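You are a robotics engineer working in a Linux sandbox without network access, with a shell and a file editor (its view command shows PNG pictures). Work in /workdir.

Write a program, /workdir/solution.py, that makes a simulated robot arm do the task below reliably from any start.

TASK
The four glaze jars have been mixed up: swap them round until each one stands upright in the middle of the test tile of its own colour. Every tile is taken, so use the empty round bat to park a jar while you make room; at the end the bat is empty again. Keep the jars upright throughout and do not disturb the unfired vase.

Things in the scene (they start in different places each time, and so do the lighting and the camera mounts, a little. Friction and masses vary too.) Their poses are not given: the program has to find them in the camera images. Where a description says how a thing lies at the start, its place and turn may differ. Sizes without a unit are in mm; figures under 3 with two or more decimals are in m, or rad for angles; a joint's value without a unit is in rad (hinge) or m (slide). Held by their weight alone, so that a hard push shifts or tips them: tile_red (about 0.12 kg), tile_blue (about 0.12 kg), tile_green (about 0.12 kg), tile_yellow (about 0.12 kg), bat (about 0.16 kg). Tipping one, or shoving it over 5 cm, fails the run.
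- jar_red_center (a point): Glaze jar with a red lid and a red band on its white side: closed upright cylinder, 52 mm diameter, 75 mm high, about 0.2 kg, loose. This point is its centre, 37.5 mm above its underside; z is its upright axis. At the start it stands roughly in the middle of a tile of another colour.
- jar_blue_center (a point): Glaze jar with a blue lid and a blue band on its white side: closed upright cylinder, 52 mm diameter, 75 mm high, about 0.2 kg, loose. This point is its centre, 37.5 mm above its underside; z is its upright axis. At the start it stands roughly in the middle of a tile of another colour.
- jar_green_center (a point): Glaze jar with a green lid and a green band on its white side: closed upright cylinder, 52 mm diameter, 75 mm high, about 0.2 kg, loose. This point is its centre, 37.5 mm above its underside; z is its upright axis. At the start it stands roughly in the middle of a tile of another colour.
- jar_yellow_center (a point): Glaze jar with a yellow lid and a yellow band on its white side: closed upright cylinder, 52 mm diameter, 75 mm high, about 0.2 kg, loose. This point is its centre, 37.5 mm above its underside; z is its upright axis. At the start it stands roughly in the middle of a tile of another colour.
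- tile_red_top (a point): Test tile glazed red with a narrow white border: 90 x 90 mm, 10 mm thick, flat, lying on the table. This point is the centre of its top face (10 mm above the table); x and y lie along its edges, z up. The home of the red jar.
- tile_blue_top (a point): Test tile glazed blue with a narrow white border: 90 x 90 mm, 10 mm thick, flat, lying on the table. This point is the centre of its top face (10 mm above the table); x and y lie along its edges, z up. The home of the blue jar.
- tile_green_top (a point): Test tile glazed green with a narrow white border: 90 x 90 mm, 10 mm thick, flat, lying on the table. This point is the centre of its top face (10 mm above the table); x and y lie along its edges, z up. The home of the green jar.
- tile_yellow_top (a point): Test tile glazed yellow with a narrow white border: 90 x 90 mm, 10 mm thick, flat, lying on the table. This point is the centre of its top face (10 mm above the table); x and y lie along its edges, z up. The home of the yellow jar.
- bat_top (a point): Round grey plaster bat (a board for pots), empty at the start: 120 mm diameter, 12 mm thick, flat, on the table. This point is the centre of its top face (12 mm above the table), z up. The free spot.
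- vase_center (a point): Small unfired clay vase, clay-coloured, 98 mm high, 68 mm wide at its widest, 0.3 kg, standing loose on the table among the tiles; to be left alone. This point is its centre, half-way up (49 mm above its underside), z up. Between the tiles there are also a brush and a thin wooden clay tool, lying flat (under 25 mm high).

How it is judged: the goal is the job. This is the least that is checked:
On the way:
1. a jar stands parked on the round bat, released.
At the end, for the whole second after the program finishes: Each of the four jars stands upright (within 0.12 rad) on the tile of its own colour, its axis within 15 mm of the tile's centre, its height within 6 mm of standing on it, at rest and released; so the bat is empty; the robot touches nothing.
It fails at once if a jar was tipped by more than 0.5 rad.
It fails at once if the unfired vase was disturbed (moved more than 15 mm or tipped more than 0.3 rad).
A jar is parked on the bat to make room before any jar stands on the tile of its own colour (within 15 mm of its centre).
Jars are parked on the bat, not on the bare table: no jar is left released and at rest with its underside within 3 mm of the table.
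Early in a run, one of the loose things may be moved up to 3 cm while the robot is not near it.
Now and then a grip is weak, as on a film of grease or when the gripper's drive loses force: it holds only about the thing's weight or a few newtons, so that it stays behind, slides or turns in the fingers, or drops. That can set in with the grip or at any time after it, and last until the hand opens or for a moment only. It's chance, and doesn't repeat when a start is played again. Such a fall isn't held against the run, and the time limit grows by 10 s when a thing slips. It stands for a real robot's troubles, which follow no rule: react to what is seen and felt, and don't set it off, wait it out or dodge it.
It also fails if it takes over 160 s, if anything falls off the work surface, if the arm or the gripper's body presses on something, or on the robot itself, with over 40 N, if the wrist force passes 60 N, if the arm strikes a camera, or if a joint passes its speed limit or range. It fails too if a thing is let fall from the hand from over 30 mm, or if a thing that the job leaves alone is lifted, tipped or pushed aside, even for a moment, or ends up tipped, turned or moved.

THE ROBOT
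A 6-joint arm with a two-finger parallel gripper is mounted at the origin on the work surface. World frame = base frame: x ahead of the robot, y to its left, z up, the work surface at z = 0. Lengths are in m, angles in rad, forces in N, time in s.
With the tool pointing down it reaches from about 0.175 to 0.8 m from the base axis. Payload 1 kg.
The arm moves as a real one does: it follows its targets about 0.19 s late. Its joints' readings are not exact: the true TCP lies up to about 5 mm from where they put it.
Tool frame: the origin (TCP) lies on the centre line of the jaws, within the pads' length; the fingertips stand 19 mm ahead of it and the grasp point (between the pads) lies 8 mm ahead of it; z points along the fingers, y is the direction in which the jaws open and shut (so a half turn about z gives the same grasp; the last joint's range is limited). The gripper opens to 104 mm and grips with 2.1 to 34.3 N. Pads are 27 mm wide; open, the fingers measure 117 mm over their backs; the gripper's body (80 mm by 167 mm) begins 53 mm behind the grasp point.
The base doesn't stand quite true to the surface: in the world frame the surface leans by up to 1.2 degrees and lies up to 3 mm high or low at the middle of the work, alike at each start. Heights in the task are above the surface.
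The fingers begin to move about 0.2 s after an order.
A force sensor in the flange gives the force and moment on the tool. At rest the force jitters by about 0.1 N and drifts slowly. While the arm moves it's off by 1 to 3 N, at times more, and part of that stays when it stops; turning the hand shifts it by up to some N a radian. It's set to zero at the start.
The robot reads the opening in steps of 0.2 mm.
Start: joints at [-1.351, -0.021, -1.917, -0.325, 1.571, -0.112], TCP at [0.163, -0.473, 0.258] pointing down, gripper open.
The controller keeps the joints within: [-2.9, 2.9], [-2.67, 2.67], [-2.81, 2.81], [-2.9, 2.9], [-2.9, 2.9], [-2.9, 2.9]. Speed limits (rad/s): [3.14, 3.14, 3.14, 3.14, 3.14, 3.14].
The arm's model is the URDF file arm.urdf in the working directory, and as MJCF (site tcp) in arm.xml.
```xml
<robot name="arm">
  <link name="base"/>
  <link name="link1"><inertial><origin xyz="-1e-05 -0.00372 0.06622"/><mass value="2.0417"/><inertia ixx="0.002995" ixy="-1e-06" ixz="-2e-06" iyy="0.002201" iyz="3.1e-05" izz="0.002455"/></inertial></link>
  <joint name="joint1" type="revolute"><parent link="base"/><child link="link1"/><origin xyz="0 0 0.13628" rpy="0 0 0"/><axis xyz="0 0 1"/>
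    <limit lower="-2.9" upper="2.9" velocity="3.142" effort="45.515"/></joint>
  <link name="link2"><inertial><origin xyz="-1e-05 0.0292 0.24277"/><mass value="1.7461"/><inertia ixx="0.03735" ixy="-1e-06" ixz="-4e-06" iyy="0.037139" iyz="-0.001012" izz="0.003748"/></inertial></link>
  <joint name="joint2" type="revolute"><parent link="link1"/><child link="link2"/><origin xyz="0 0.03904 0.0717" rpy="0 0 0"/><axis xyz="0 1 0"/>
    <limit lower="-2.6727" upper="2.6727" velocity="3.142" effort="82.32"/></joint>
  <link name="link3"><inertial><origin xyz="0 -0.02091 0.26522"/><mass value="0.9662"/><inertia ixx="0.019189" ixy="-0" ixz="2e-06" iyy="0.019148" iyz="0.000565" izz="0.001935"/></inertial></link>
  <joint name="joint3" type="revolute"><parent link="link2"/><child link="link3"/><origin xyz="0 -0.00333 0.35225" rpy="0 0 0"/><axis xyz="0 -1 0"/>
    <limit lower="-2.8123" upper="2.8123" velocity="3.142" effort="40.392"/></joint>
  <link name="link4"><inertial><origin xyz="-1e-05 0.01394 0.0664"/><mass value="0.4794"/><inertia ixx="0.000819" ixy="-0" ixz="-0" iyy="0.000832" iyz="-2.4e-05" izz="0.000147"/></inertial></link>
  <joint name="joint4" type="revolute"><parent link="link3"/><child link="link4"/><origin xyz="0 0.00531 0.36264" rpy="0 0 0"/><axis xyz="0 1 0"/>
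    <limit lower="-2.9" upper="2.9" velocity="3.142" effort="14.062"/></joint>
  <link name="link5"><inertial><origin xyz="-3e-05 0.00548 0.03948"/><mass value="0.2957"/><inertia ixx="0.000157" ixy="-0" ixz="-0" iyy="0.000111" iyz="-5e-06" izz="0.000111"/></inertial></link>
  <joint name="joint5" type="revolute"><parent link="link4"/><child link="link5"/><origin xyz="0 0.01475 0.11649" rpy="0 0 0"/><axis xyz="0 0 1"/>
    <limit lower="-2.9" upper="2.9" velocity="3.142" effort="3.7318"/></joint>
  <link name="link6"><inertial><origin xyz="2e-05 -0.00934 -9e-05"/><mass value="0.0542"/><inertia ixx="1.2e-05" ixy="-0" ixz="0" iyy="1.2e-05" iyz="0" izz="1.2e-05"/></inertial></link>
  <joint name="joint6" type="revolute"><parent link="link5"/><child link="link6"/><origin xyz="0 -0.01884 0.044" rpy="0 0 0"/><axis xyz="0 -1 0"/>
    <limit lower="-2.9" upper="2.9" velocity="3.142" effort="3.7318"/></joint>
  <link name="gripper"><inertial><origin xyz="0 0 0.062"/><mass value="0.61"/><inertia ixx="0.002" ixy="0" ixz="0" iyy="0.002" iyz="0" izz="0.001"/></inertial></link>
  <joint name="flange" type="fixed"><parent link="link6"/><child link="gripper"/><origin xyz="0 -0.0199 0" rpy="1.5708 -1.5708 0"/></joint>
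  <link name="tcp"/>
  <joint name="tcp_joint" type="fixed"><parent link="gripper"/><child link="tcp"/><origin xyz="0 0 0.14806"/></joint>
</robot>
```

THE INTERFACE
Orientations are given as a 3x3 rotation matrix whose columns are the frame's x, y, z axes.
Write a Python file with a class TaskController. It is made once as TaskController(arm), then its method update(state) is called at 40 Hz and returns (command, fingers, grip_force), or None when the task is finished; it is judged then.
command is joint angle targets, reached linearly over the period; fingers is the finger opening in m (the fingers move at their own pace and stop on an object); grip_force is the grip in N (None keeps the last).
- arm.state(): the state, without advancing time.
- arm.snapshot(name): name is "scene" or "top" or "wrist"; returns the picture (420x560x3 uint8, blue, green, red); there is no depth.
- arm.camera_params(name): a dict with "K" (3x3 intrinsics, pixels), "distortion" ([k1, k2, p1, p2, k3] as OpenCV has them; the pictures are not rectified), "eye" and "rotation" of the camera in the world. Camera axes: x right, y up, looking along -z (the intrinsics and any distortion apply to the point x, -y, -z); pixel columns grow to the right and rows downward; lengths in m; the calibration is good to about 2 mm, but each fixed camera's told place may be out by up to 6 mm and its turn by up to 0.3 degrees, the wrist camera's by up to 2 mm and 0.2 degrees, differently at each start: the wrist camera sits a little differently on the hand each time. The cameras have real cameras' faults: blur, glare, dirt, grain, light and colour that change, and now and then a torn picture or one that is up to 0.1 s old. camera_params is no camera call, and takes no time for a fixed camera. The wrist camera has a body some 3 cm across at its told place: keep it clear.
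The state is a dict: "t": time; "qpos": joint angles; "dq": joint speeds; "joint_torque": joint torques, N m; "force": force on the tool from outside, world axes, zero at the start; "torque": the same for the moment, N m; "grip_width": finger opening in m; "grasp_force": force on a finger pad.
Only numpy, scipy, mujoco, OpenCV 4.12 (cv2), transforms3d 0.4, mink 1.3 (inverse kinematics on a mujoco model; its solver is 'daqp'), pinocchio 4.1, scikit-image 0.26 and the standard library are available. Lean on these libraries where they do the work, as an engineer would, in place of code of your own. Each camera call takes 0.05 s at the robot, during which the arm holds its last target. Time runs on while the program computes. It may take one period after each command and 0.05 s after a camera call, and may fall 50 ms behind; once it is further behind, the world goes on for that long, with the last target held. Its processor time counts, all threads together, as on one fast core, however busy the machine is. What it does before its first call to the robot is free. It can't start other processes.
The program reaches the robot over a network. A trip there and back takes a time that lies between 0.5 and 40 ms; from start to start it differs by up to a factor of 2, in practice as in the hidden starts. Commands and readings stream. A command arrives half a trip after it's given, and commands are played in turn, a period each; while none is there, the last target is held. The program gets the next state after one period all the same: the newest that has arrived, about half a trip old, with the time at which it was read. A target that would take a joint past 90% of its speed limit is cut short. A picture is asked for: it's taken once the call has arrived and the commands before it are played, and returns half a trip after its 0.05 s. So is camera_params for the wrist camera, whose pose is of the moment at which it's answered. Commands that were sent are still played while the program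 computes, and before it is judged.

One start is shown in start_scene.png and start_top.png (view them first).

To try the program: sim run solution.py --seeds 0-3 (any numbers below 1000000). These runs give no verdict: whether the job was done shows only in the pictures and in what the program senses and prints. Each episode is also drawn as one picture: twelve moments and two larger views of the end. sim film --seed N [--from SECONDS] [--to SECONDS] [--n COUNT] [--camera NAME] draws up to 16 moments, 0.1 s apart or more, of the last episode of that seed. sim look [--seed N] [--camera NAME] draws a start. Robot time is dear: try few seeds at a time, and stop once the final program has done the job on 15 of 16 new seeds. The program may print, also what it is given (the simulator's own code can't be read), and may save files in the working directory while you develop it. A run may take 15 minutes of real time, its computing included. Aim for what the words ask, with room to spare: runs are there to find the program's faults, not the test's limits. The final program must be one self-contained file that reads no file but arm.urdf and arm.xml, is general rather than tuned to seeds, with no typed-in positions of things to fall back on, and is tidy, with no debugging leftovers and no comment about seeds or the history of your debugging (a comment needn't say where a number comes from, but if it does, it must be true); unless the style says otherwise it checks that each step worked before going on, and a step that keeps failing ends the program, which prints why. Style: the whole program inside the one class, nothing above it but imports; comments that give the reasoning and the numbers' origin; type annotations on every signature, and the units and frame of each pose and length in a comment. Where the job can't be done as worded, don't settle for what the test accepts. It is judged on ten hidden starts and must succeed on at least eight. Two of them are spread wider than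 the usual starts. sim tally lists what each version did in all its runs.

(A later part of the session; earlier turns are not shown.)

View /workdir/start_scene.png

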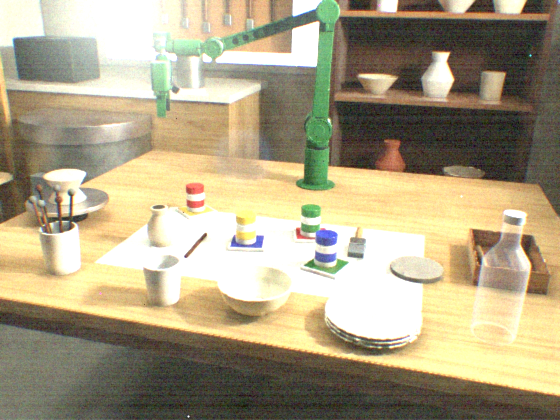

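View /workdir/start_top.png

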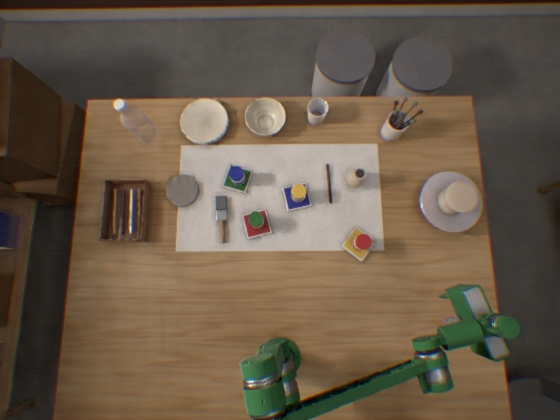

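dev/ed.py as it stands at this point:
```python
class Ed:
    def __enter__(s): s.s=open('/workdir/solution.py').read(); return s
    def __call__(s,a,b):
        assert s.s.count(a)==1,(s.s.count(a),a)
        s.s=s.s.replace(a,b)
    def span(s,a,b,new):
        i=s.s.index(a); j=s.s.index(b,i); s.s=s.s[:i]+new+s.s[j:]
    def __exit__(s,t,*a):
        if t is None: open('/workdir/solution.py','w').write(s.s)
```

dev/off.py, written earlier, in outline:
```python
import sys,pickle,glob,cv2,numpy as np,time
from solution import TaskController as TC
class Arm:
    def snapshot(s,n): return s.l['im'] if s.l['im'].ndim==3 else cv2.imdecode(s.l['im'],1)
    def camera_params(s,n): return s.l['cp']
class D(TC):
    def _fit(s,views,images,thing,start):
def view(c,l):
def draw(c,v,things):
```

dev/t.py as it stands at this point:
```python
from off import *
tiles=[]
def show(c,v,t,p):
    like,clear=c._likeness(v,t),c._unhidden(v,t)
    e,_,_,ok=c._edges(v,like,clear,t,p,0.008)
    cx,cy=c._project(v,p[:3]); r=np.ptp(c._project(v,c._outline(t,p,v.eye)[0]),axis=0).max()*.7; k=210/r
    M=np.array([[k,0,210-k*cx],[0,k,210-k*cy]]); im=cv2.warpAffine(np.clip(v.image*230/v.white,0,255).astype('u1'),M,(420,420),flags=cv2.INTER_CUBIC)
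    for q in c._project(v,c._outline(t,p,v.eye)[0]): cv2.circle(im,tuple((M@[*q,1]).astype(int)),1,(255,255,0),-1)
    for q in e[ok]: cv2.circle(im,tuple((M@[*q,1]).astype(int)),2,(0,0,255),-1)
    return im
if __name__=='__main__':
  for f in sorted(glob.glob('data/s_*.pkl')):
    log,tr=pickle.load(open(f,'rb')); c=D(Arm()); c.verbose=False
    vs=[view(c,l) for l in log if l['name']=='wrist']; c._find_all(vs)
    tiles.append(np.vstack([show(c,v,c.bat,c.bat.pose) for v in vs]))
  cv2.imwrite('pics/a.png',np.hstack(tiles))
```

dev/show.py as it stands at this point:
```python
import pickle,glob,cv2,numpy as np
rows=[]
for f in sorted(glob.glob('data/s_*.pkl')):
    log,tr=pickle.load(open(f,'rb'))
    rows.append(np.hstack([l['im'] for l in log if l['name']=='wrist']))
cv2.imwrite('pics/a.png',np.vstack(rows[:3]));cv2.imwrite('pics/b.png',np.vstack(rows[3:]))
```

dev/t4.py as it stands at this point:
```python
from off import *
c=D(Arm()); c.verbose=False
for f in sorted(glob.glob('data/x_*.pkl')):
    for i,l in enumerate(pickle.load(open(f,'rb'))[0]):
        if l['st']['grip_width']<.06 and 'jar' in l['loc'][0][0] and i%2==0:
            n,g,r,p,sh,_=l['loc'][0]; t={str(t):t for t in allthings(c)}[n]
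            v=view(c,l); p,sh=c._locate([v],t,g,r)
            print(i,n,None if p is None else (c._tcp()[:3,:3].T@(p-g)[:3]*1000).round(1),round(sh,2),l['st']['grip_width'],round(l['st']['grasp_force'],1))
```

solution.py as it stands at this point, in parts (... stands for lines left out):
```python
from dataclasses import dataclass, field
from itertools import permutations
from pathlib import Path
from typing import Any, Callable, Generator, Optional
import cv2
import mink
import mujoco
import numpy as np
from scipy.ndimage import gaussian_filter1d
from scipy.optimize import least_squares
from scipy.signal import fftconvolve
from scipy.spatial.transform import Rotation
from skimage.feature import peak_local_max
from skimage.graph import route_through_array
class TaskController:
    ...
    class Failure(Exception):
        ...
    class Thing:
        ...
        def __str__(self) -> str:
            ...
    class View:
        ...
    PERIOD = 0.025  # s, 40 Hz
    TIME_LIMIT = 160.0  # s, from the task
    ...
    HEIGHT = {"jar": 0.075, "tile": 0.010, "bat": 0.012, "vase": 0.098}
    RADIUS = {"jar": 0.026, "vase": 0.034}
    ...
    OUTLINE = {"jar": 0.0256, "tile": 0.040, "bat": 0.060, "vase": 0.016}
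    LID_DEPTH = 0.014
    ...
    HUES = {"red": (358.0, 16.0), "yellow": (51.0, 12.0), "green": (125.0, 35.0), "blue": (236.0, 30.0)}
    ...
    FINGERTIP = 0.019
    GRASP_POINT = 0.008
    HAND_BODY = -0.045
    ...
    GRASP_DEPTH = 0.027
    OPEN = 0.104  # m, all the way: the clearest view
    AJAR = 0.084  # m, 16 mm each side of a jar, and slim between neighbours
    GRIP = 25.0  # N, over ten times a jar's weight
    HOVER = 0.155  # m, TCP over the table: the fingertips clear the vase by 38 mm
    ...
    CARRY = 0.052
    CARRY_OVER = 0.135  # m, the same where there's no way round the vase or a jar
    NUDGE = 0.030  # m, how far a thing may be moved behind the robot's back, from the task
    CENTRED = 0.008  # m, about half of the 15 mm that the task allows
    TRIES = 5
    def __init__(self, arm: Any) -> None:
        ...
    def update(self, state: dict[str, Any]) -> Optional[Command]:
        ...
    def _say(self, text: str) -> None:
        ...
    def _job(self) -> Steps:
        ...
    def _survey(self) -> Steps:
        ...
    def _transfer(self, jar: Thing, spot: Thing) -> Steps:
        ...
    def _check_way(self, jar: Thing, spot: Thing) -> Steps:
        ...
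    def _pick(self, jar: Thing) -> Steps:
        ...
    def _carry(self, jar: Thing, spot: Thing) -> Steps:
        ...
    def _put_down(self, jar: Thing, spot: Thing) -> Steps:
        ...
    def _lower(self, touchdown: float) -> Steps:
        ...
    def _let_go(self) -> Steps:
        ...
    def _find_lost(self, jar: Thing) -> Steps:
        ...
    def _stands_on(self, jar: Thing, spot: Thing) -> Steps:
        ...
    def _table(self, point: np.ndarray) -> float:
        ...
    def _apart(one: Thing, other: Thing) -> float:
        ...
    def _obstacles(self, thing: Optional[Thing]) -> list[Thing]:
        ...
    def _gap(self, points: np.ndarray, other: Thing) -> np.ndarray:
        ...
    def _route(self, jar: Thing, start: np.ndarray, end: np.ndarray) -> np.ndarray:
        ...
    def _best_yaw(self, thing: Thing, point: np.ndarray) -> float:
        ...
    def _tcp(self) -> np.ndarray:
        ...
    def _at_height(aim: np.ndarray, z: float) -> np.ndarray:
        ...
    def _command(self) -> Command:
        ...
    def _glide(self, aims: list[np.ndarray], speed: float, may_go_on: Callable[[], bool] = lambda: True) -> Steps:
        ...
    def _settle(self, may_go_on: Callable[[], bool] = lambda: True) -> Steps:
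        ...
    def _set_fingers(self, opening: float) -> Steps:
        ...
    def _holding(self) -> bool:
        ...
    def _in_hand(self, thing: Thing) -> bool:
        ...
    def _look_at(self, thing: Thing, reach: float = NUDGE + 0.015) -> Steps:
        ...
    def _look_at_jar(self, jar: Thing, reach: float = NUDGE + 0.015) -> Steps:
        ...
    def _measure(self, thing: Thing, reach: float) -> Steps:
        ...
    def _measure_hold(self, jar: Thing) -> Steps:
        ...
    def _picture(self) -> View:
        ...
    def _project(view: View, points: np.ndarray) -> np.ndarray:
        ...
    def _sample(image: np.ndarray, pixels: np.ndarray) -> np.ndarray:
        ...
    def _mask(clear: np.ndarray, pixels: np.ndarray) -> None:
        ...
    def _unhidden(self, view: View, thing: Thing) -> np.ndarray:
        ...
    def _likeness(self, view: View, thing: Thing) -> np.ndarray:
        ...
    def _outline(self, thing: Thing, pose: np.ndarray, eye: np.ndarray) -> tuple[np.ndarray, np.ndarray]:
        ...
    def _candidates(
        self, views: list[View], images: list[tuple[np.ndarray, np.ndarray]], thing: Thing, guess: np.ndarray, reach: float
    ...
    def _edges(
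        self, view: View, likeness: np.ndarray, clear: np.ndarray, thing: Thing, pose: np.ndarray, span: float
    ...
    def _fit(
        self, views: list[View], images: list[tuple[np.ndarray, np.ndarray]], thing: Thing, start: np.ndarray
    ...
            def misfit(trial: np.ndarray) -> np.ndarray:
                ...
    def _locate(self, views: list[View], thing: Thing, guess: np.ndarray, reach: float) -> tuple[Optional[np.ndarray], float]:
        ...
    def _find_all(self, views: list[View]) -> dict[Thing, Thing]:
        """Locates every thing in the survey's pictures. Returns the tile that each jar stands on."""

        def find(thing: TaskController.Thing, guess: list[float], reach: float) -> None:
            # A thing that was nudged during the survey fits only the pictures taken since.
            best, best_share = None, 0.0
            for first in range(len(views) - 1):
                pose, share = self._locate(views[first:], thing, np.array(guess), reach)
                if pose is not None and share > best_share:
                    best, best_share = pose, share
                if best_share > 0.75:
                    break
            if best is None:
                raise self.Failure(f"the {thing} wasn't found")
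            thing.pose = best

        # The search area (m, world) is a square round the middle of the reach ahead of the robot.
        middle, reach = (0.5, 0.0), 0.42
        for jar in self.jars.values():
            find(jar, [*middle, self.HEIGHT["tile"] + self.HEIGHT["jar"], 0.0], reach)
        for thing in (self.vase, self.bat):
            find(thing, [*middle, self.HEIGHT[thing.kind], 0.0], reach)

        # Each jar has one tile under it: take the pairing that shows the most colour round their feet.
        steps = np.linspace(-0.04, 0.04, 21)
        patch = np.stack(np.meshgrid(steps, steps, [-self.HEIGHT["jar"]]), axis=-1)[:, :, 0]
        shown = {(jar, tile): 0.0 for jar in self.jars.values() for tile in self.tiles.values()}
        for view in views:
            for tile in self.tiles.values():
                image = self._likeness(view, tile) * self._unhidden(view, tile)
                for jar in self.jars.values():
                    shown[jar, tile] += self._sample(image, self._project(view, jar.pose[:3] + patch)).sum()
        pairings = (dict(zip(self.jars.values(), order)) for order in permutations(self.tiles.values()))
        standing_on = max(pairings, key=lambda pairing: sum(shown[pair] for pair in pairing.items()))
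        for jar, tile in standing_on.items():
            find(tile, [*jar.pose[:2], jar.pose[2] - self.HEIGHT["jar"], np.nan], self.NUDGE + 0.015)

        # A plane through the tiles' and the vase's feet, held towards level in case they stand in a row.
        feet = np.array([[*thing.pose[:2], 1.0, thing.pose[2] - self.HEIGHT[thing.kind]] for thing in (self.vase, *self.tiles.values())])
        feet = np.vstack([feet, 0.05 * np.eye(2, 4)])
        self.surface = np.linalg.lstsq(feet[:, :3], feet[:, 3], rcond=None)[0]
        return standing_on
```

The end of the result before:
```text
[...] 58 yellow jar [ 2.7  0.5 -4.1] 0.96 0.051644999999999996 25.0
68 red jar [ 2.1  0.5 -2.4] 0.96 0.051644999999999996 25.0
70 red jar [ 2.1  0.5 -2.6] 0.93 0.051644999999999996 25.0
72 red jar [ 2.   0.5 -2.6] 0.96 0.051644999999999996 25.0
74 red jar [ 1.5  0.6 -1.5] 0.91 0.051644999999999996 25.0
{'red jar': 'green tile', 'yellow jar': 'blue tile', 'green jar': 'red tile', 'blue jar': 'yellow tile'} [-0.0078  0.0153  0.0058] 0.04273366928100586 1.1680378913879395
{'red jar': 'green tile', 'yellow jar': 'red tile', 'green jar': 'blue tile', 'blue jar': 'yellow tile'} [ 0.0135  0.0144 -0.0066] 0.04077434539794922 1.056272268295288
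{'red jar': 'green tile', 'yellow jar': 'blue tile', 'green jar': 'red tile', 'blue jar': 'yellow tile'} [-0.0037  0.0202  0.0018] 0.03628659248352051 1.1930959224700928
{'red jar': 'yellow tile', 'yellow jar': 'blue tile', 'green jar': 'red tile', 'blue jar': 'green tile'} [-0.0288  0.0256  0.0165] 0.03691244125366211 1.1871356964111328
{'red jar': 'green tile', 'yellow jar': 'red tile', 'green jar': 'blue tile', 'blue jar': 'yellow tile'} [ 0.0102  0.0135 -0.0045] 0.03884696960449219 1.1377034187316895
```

```bash
cd /workdir/dev; python3 - <<'E'
from ed import Ed
with Ed() as r:
    r.span("        # A plane through the tiles'","        self.surface = np.linalg",'''        # A plane through the tiles' undersides, held towards level in case they lie in a row.
        feet = np.array([[*tile.pose[:2], 1.0, tile.pose[2] - self.HEIGHT["tile"]] for tile in self.tiles.values()])
        feet = np.vstack([feet, 0.1 * np.eye(2, 4)])
''')
E
cd ..; cat solution.py dev/wrap.txt > dev/logged.py; sim run dev/logged.py --seeds 8-11
```

```text
seed 8: ran (114.92 s, 1.57 s of it while the program computed)
  peaks (forces smoothed over 0.04 s; joint_speed as a share of its limit): {'wrist_N': 6.4, 'joint_speed': 0.35}
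  printed:
       8.4 s  red jar on green tile, yellow jar on blue tile, green jar on red tile, blue jar on yellow tile
       8.4 s  blue jar to bat
      25.8 s  the blue jar stands 3.0 mm from the middle of the bat
      25.8 s  yellow jar to yellow tile
      41.9 s  the yellow jar stands 1.3 mm from the middle of the yellow tile
      41.9 s  blue jar to blue tile
      56.2 s  the blue jar stands 1.0 mm from the middle of the blue tile
      56.2 s  red jar to bat
      69.5 s  the red jar stands 2.5 mm from the middle of the bat
      69.5 s  green jar to green tile
      76.2 s  the green jar has slid 8 mm in the fingers
      92.0 s  the green jar stands 0.8 mm from the middle of the green tile
      92.0 s  red jar to red tile
     106.2 s  the red jar stands 3.3 mm from the middle of the red tile
     108.4 s  the blue jar stands 1.1 mm from the middle of the blue tile
     110.7 s  the green jar stands 0.8 mm from the middle of the green tile
     113.4 s  the yellow jar stands 1.1 mm from the middle of the yellow tile
     113.4 s  done: every jar stands on its own tile
    data/r_636567.pkl [-0.01576075  0.01414475  0.00851844]
seed 9: ran (107.3 s, 1.97 s of it while the program computed)
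  peaks (forces smoothed over 0.04 s; joint_speed as a share of its limit): {'wrist_N': 6.61, 'joint_speed': 0.43}
  printed:
       8.5 s  red jar on yellow tile, yellow jar on red tile, green jar on blue tile, blue jar on green tile
       8.5 s  red jar to bat
      26.2 s  the red jar stands 2.2 mm from the middle of the bat
      26.2 s  yellow jar to yellow tile
      39.3 s  the yellow jar stands 0.6 mm from the middle of the yellow tile
      39.3 s  red jar to red tile
      51.9 s  the red jar stands 0.4 mm from the middle of the red tile
      51.9 s  green jar to bat
      66.6 s  the green jar stands 1.3 mm from the middle of the bat
      66.6 s  blue jar to blue tile
      82.9 s  the blue jar stands 0.3 mm from the middle of the blue tile
      82.9 s  green jar to green tile
      97.9 s  the green jar stands 0.6 mm from the middle of the green tile
     100.5 s  the red jar stands 0.6 mm from the middle of the red tile
     103.1 s  the yellow jar stands 0.4 mm from the middle of the yellow tile
     105.8 s  the blue jar stands 0.5 mm from the middle of the blue tile
     105.8 s  done: every jar stands on its own tile
    data/r_25777d.pkl [ 0.00353482  0.01528492 -0.00168035]
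seed 10: ran (116.53 s, 1.35 s of it while the program computed)
  peaks (forces smoothed over 0.04 s; joint_speed as a share of its limit): {'wrist_N': 5.77, 'joint_speed': 0.41}
  printed:
       8.4 s  red jar on yellow tile, yellow jar on red tile, green jar on blue tile, blue jar on green tile
       8.4 s  green jar to bat
      18.5 s  the green jar has slid 11 mm in the fingers
      33.9 s  the green jar stands 4.3 mm from the middle of the bat
      33.9 s  blue jar to blue tile
      47.7 s  the blue jar stands 1.0 mm from the middle of the blue tile
      47.7 s  green jar to green tile
      53.5 s  the green jar has slid 12 mm in the fingers
      64.6 s  the green jar is hard to see in the hand; taking it to sit as it was gripped
      68.2 s  the green jar stands 4.6 mm from the middle of the green tile
      68.2 s  yellow jar to bat
      82.1 s  the yellow jar stands 4.4 mm from the middle of the bat
      82.1 s  red jar to red tile
      95.4 s  the red jar stands 1.8 mm from the middle of the red tile
      95.4 s  yellow jar to yellow tile
     108.4 s  the yellow jar stands 1.0 mm from the middle of the yellow tile
     110.5 s  the red jar stands 1.8 mm from the middle of the red tile
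     112.7 s  the blue jar stands 1.0 mm from the middle of the blue tile
     115.0 s  the green jar stands 4.8 mm from the middle of the green tile
     115.0 s  done: every jar stands on its own tile
    data/r_60231c.pkl [ 0.00221003  0.01571833 -0.001455  ]
seed 11: ran (94.64 s, 2.05 s of it while the program computed)
  peaks (forces smoothed over 0.04 s; joint_speed as a share of its limit): {'wrist_N': 6.17, 'joint_speed': 0.33}
  printed:
       8.3 s  red jar on yellow tile, yellow jar on blue tile, green jar on red tile, blue jar on green tile
       8.3 s  blue jar to bat
      26.1 s  the blue jar stands 1.4 mm from the middle of the bat
      26.1 s  green jar to green tile
      41.7 s  the green jar stands 0.9 mm from the middle of the green tile
      41.7 s  red jar to red tile
      55.8 s  the red jar stands 1.0 mm from the middle of the red tile
      55.8 s  yellow jar to yellow tile
      70.3 s  the yellow jar stands 1.0 mm from the middle of the yellow tile
      70.3 s  blue jar to blue tile
      86.3 s  the blue jar stands 0.4 mm from the middle of the blue tile
      88.6 s  the red jar stands 0.9 mm from the middle of the red tile
      90.7 s  the yellow jar stands 0.9 mm from the middle of the yellow tile
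      93.0 s  the green jar stands 0.9 mm from the middle of the green tile
      93.0 s  done: every jar stands on its own tile
    data/r_993a69.pkl [-0.00807045  0.00487801  0.00438413]
seed 8 drawn, picture: /workdir/pics/film_14_8.png
seed 9 drawn, picture: /workdir/pics/film_14_9.png
seed 10 drawn, picture: /workdir/pics/film_14_10.png
seed 11 drawn, picture: /workdir/pics/film_14_11.png
4 run
```

```bash
cd /workdir; cat > dev/t4.py <<'E'
from off import *
from t import show
c=D(Arm()); c.verbose=False; ims=[]
for f in ['636567','60231c','25777d','993a69']:
    for i,l in enumerate(pickle.load(open('data/r_%s.pkl'%f,'rb'))[0]):
        if l['st']['grip_width']<.06 and 'jar' in l['loc'][0][0]:
            n,g,r,p,sh,_=l['loc'][0]; t={str(t):t for t in allthings(c)}[n]
            v=view(c,l)
            if i%2==0 or 'green' in n: print(f,i,round(l['st']['t'],1),n,None if p is None else (c._tcp()[:3,:3].T@(p-g)[:3]*1000).round(1),sh,round(l['st']['grasp_force'],1))
            if 'green' in n and i%2==0 and f in('636567','60231c'): ims.append(show(c,v,t,g if p is None else p))
ims=(ims+[ims[0]*0]*12)[:12]
cv2.imwrite('pics/a.png',np.vstack([np.hstack(ims[i:i+4]) for i in (0,4,8)]))
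E
python3 dev/t4.py
```

View /workdir/pics/a.png

```text
636567 12 18.1 blue jar [ 2.3 -0.5 -2.1] [0.85] 25.0
636567 14 20.6 blue jar [ 1.5 -0.  -0.2] [0.85] 25.0
636567 24 32.7 yellow jar [ 2.  -0.5  0. ] [0.62] 25.0
636567 26 36.9 yellow jar [ 4.  -0.8 -0.6] [0.73] 25.0
636567 36 47.6 blue jar [-0.9 -0.1  4.9] [0.86] 25.0
636567 38 51.3 blue jar [-1.4 -0.1  5.6] [0.84] 25.0
636567 50 62.0 red jar [ 2.3 -0.8  0.8] [0.94] 25.0
636567 52 64.4 red jar [ 2.3 -0.8  0.9] [0.82] 25.0
636567 61 76.0 green jar [-10.2   2.4   8.3] [0.66] 25.0
636567 62 76.1 green jar [-9.8  2.5  7.8] [0.66] 25.0
636567 67 84.7 green jar [-9.8  2.5  7.8] [0.66] 25.0
636567 68 84.8 green jar [-9.9  2.6  8. ] [0.66] 25.0
636567 69 86.8 green jar [ 3.5 -0.2 -1. ] [0.65] 25.0
636567 70 87.0 green jar [ 3.7 -0.2 -1.1] [0.65] 25.0
636567 80 97.5 red jar [-1.7 -0.3  6.2] [0.94] 25.0
636567 82 101.3 red jar [-1.  -3.1  5.5] [0.96] 25.0
60231c 11 18.0 green jar [ 3.2 -0.9 11.4] [0.88] 25.0
60231c 12 18.1 green jar None [0.49] 25.0
60231c 13 18.2 green jar None [0.5] 25.0
60231c 14 18.4 green jar [ 3.3 -0.9 11. ] [0.88] 25.0
60231c 19 26.0 green jar [ 2.7 -0.6 -0.9] [0.87] 25.0
60231c 20 26.1 green jar [ 2.8 -0.6 -1.2] [0.87] 25.0
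60231c 21 28.4 green jar [ 3.1 -0.3 -1.1] [0.83] 25.0
60231c 22 28.5 green jar [ 3.2 -0.2 -1.3] [0.88] 25.0
60231c 32 39.7 blue jar [ 1.3 -0.5 -0.7] [0.91] 24.9
60231c 34 42.8 blue jar [ 2.1 -0.2 -2. ] [0.94] 24.9
60231c 43 53.1 green jar [-4.5 -0.8 12.2] [0.89] 25.0
60231c 44 53.3 green jar [ 3.2  0.9 -0.4] [0.65] 25.0
60231c 45 53.4 green jar [-4.6 -0.5 12.1] [0.79, 0.38] 25.0
60231c 48 61.2 green jar [2.4 0.9 0.2] [0.6] 25.0
60231c 49 61.3 green jar [-4.4 -0.5 11.9] [0.77, 0.43] 25.0
60231c 50 61.4 green jar None [0.56] 25.0
60231c 51 61.6 green jar [ 2.9  1.2 -0.3] [0.6] 25.0
60231c 52 64.0 green jar None [0.6] 25.0
60231c 53 64.2 green jar None [0.59] 25.0
60231c 54 64.3 green jar None [0.59] 25.0
60231c 55 64.5 green jar [-4.6 -1.  12.8] [0.91] 25.0
60231c 66 74.8 yellow jar [ 2.2 -0.6 -1.3] [0.81] 25.0
60231c 68 76.7 yellow jar [ 1.8 -0.8 -0.4] [0.94] 25.0
60231c 78 88.3 red jar [ 2.1 -0.7 -2.1] [0.98] 25.0
60231c 80 90.3 red jar [ 3.1 -0.9 -2.7] [0.98] 25.0
60231c 90 100.4 yellow jar [2.7 0.9 0.2] [0.75] 25.0
60231c 92 103.3 yellow jar [2.2 0.9 0.4] [0.65] 25.0
60231c 94 103.6 yellow jar [-5.4 -0.6 13.3] [0.96] 25.0
25777d 12 19.1 red jar [1.3 1.  1.5] [0.94] 25.0
25777d 14 21.4 red jar [0.9 1.6 1.7] [0.92] 25.0
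25777d 24 31.9 yellow jar [0.7 1.2 0.8] [0.72] 25.0
25777d 26 34.3 yellow jar [0.7 1.6 0.9] [0.87] 25.0
25777d 36 44.7 red jar [-0.8  1.2  3.5] [0.94] 25.0
25777d 38 46.9 red jar [-1.2  0.8  4.4] [0.94] 25.0
25777d 49 58.3 green jar [ 1.1  1.3 -0.1] [0.62] 25.0
25777d 50 58.4 green jar [ 1.1  1.3 -0.2] [0.62] 25.0
25777d 51 61.5 green jar [0.6 1.3 1. ] [0.88] 25.0
25777d 52 61.6 green jar [0.6 1.4 1.2] [0.87] 25.0
25777d 62 72.6 blue jar [ 1.   1.  -0.5] [0.83] 25.0
25777d 64 78.0 blue jar [ 0.9  1.7 -0.3] [0.68] 25.0
25777d 73 88.3 green jar [-1.4  1.3  4.1] [0.81] 25.0
25777d 74 88.5 green jar [-1.3  1.4  3.9] [0.83] 25.0
25777d 75 92.8 green jar [-0.9  0.8  3.4] [0.69] 25.0
25777d 76 93.0 green jar [-0.7  0.6  3.2] [0.71] 25.0
993a69 12 18.4 blue jar [2.2 0.9 0.2] [0.92] 25.0
993a69 14 21.2 blue jar [2.  1.4 0.8] [0.98] 25.0
993a69 23 32.5 green jar [ 3.1  0.8 -1. ] [0.91] 25.0
993a69 24 32.6 green jar [ 3.3  0.8 -1.5] [0.92] 25.0
993a69 25 36.6 green jar [ 3.5  0.7 -1.7] [0.98] 25.0
993a69 26 36.7 green jar [ 3.7  0.7 -1.7] [0.98] 25.0
993a69 38 48.1 red jar [1.6 0.6 1.3] [1.0] 25.0
993a69 40 51.0 red jar [1.7 1.  1.5] [0.92] 25.0
993a69 52 61.6 yellow jar [ 3.3  0.7 -0.8] [0.73] 25.0
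993a69 54 65.3 yellow jar [ 3.4  0.5 -0.8] [0.96] 25.0
993a69 64 75.6 blue jar [-0.3  0.8  3.3] [0.9] 25.0
993a69 66 81.4 blue jar [-0.2  1.5  3.5] [0.8] 25.0
```

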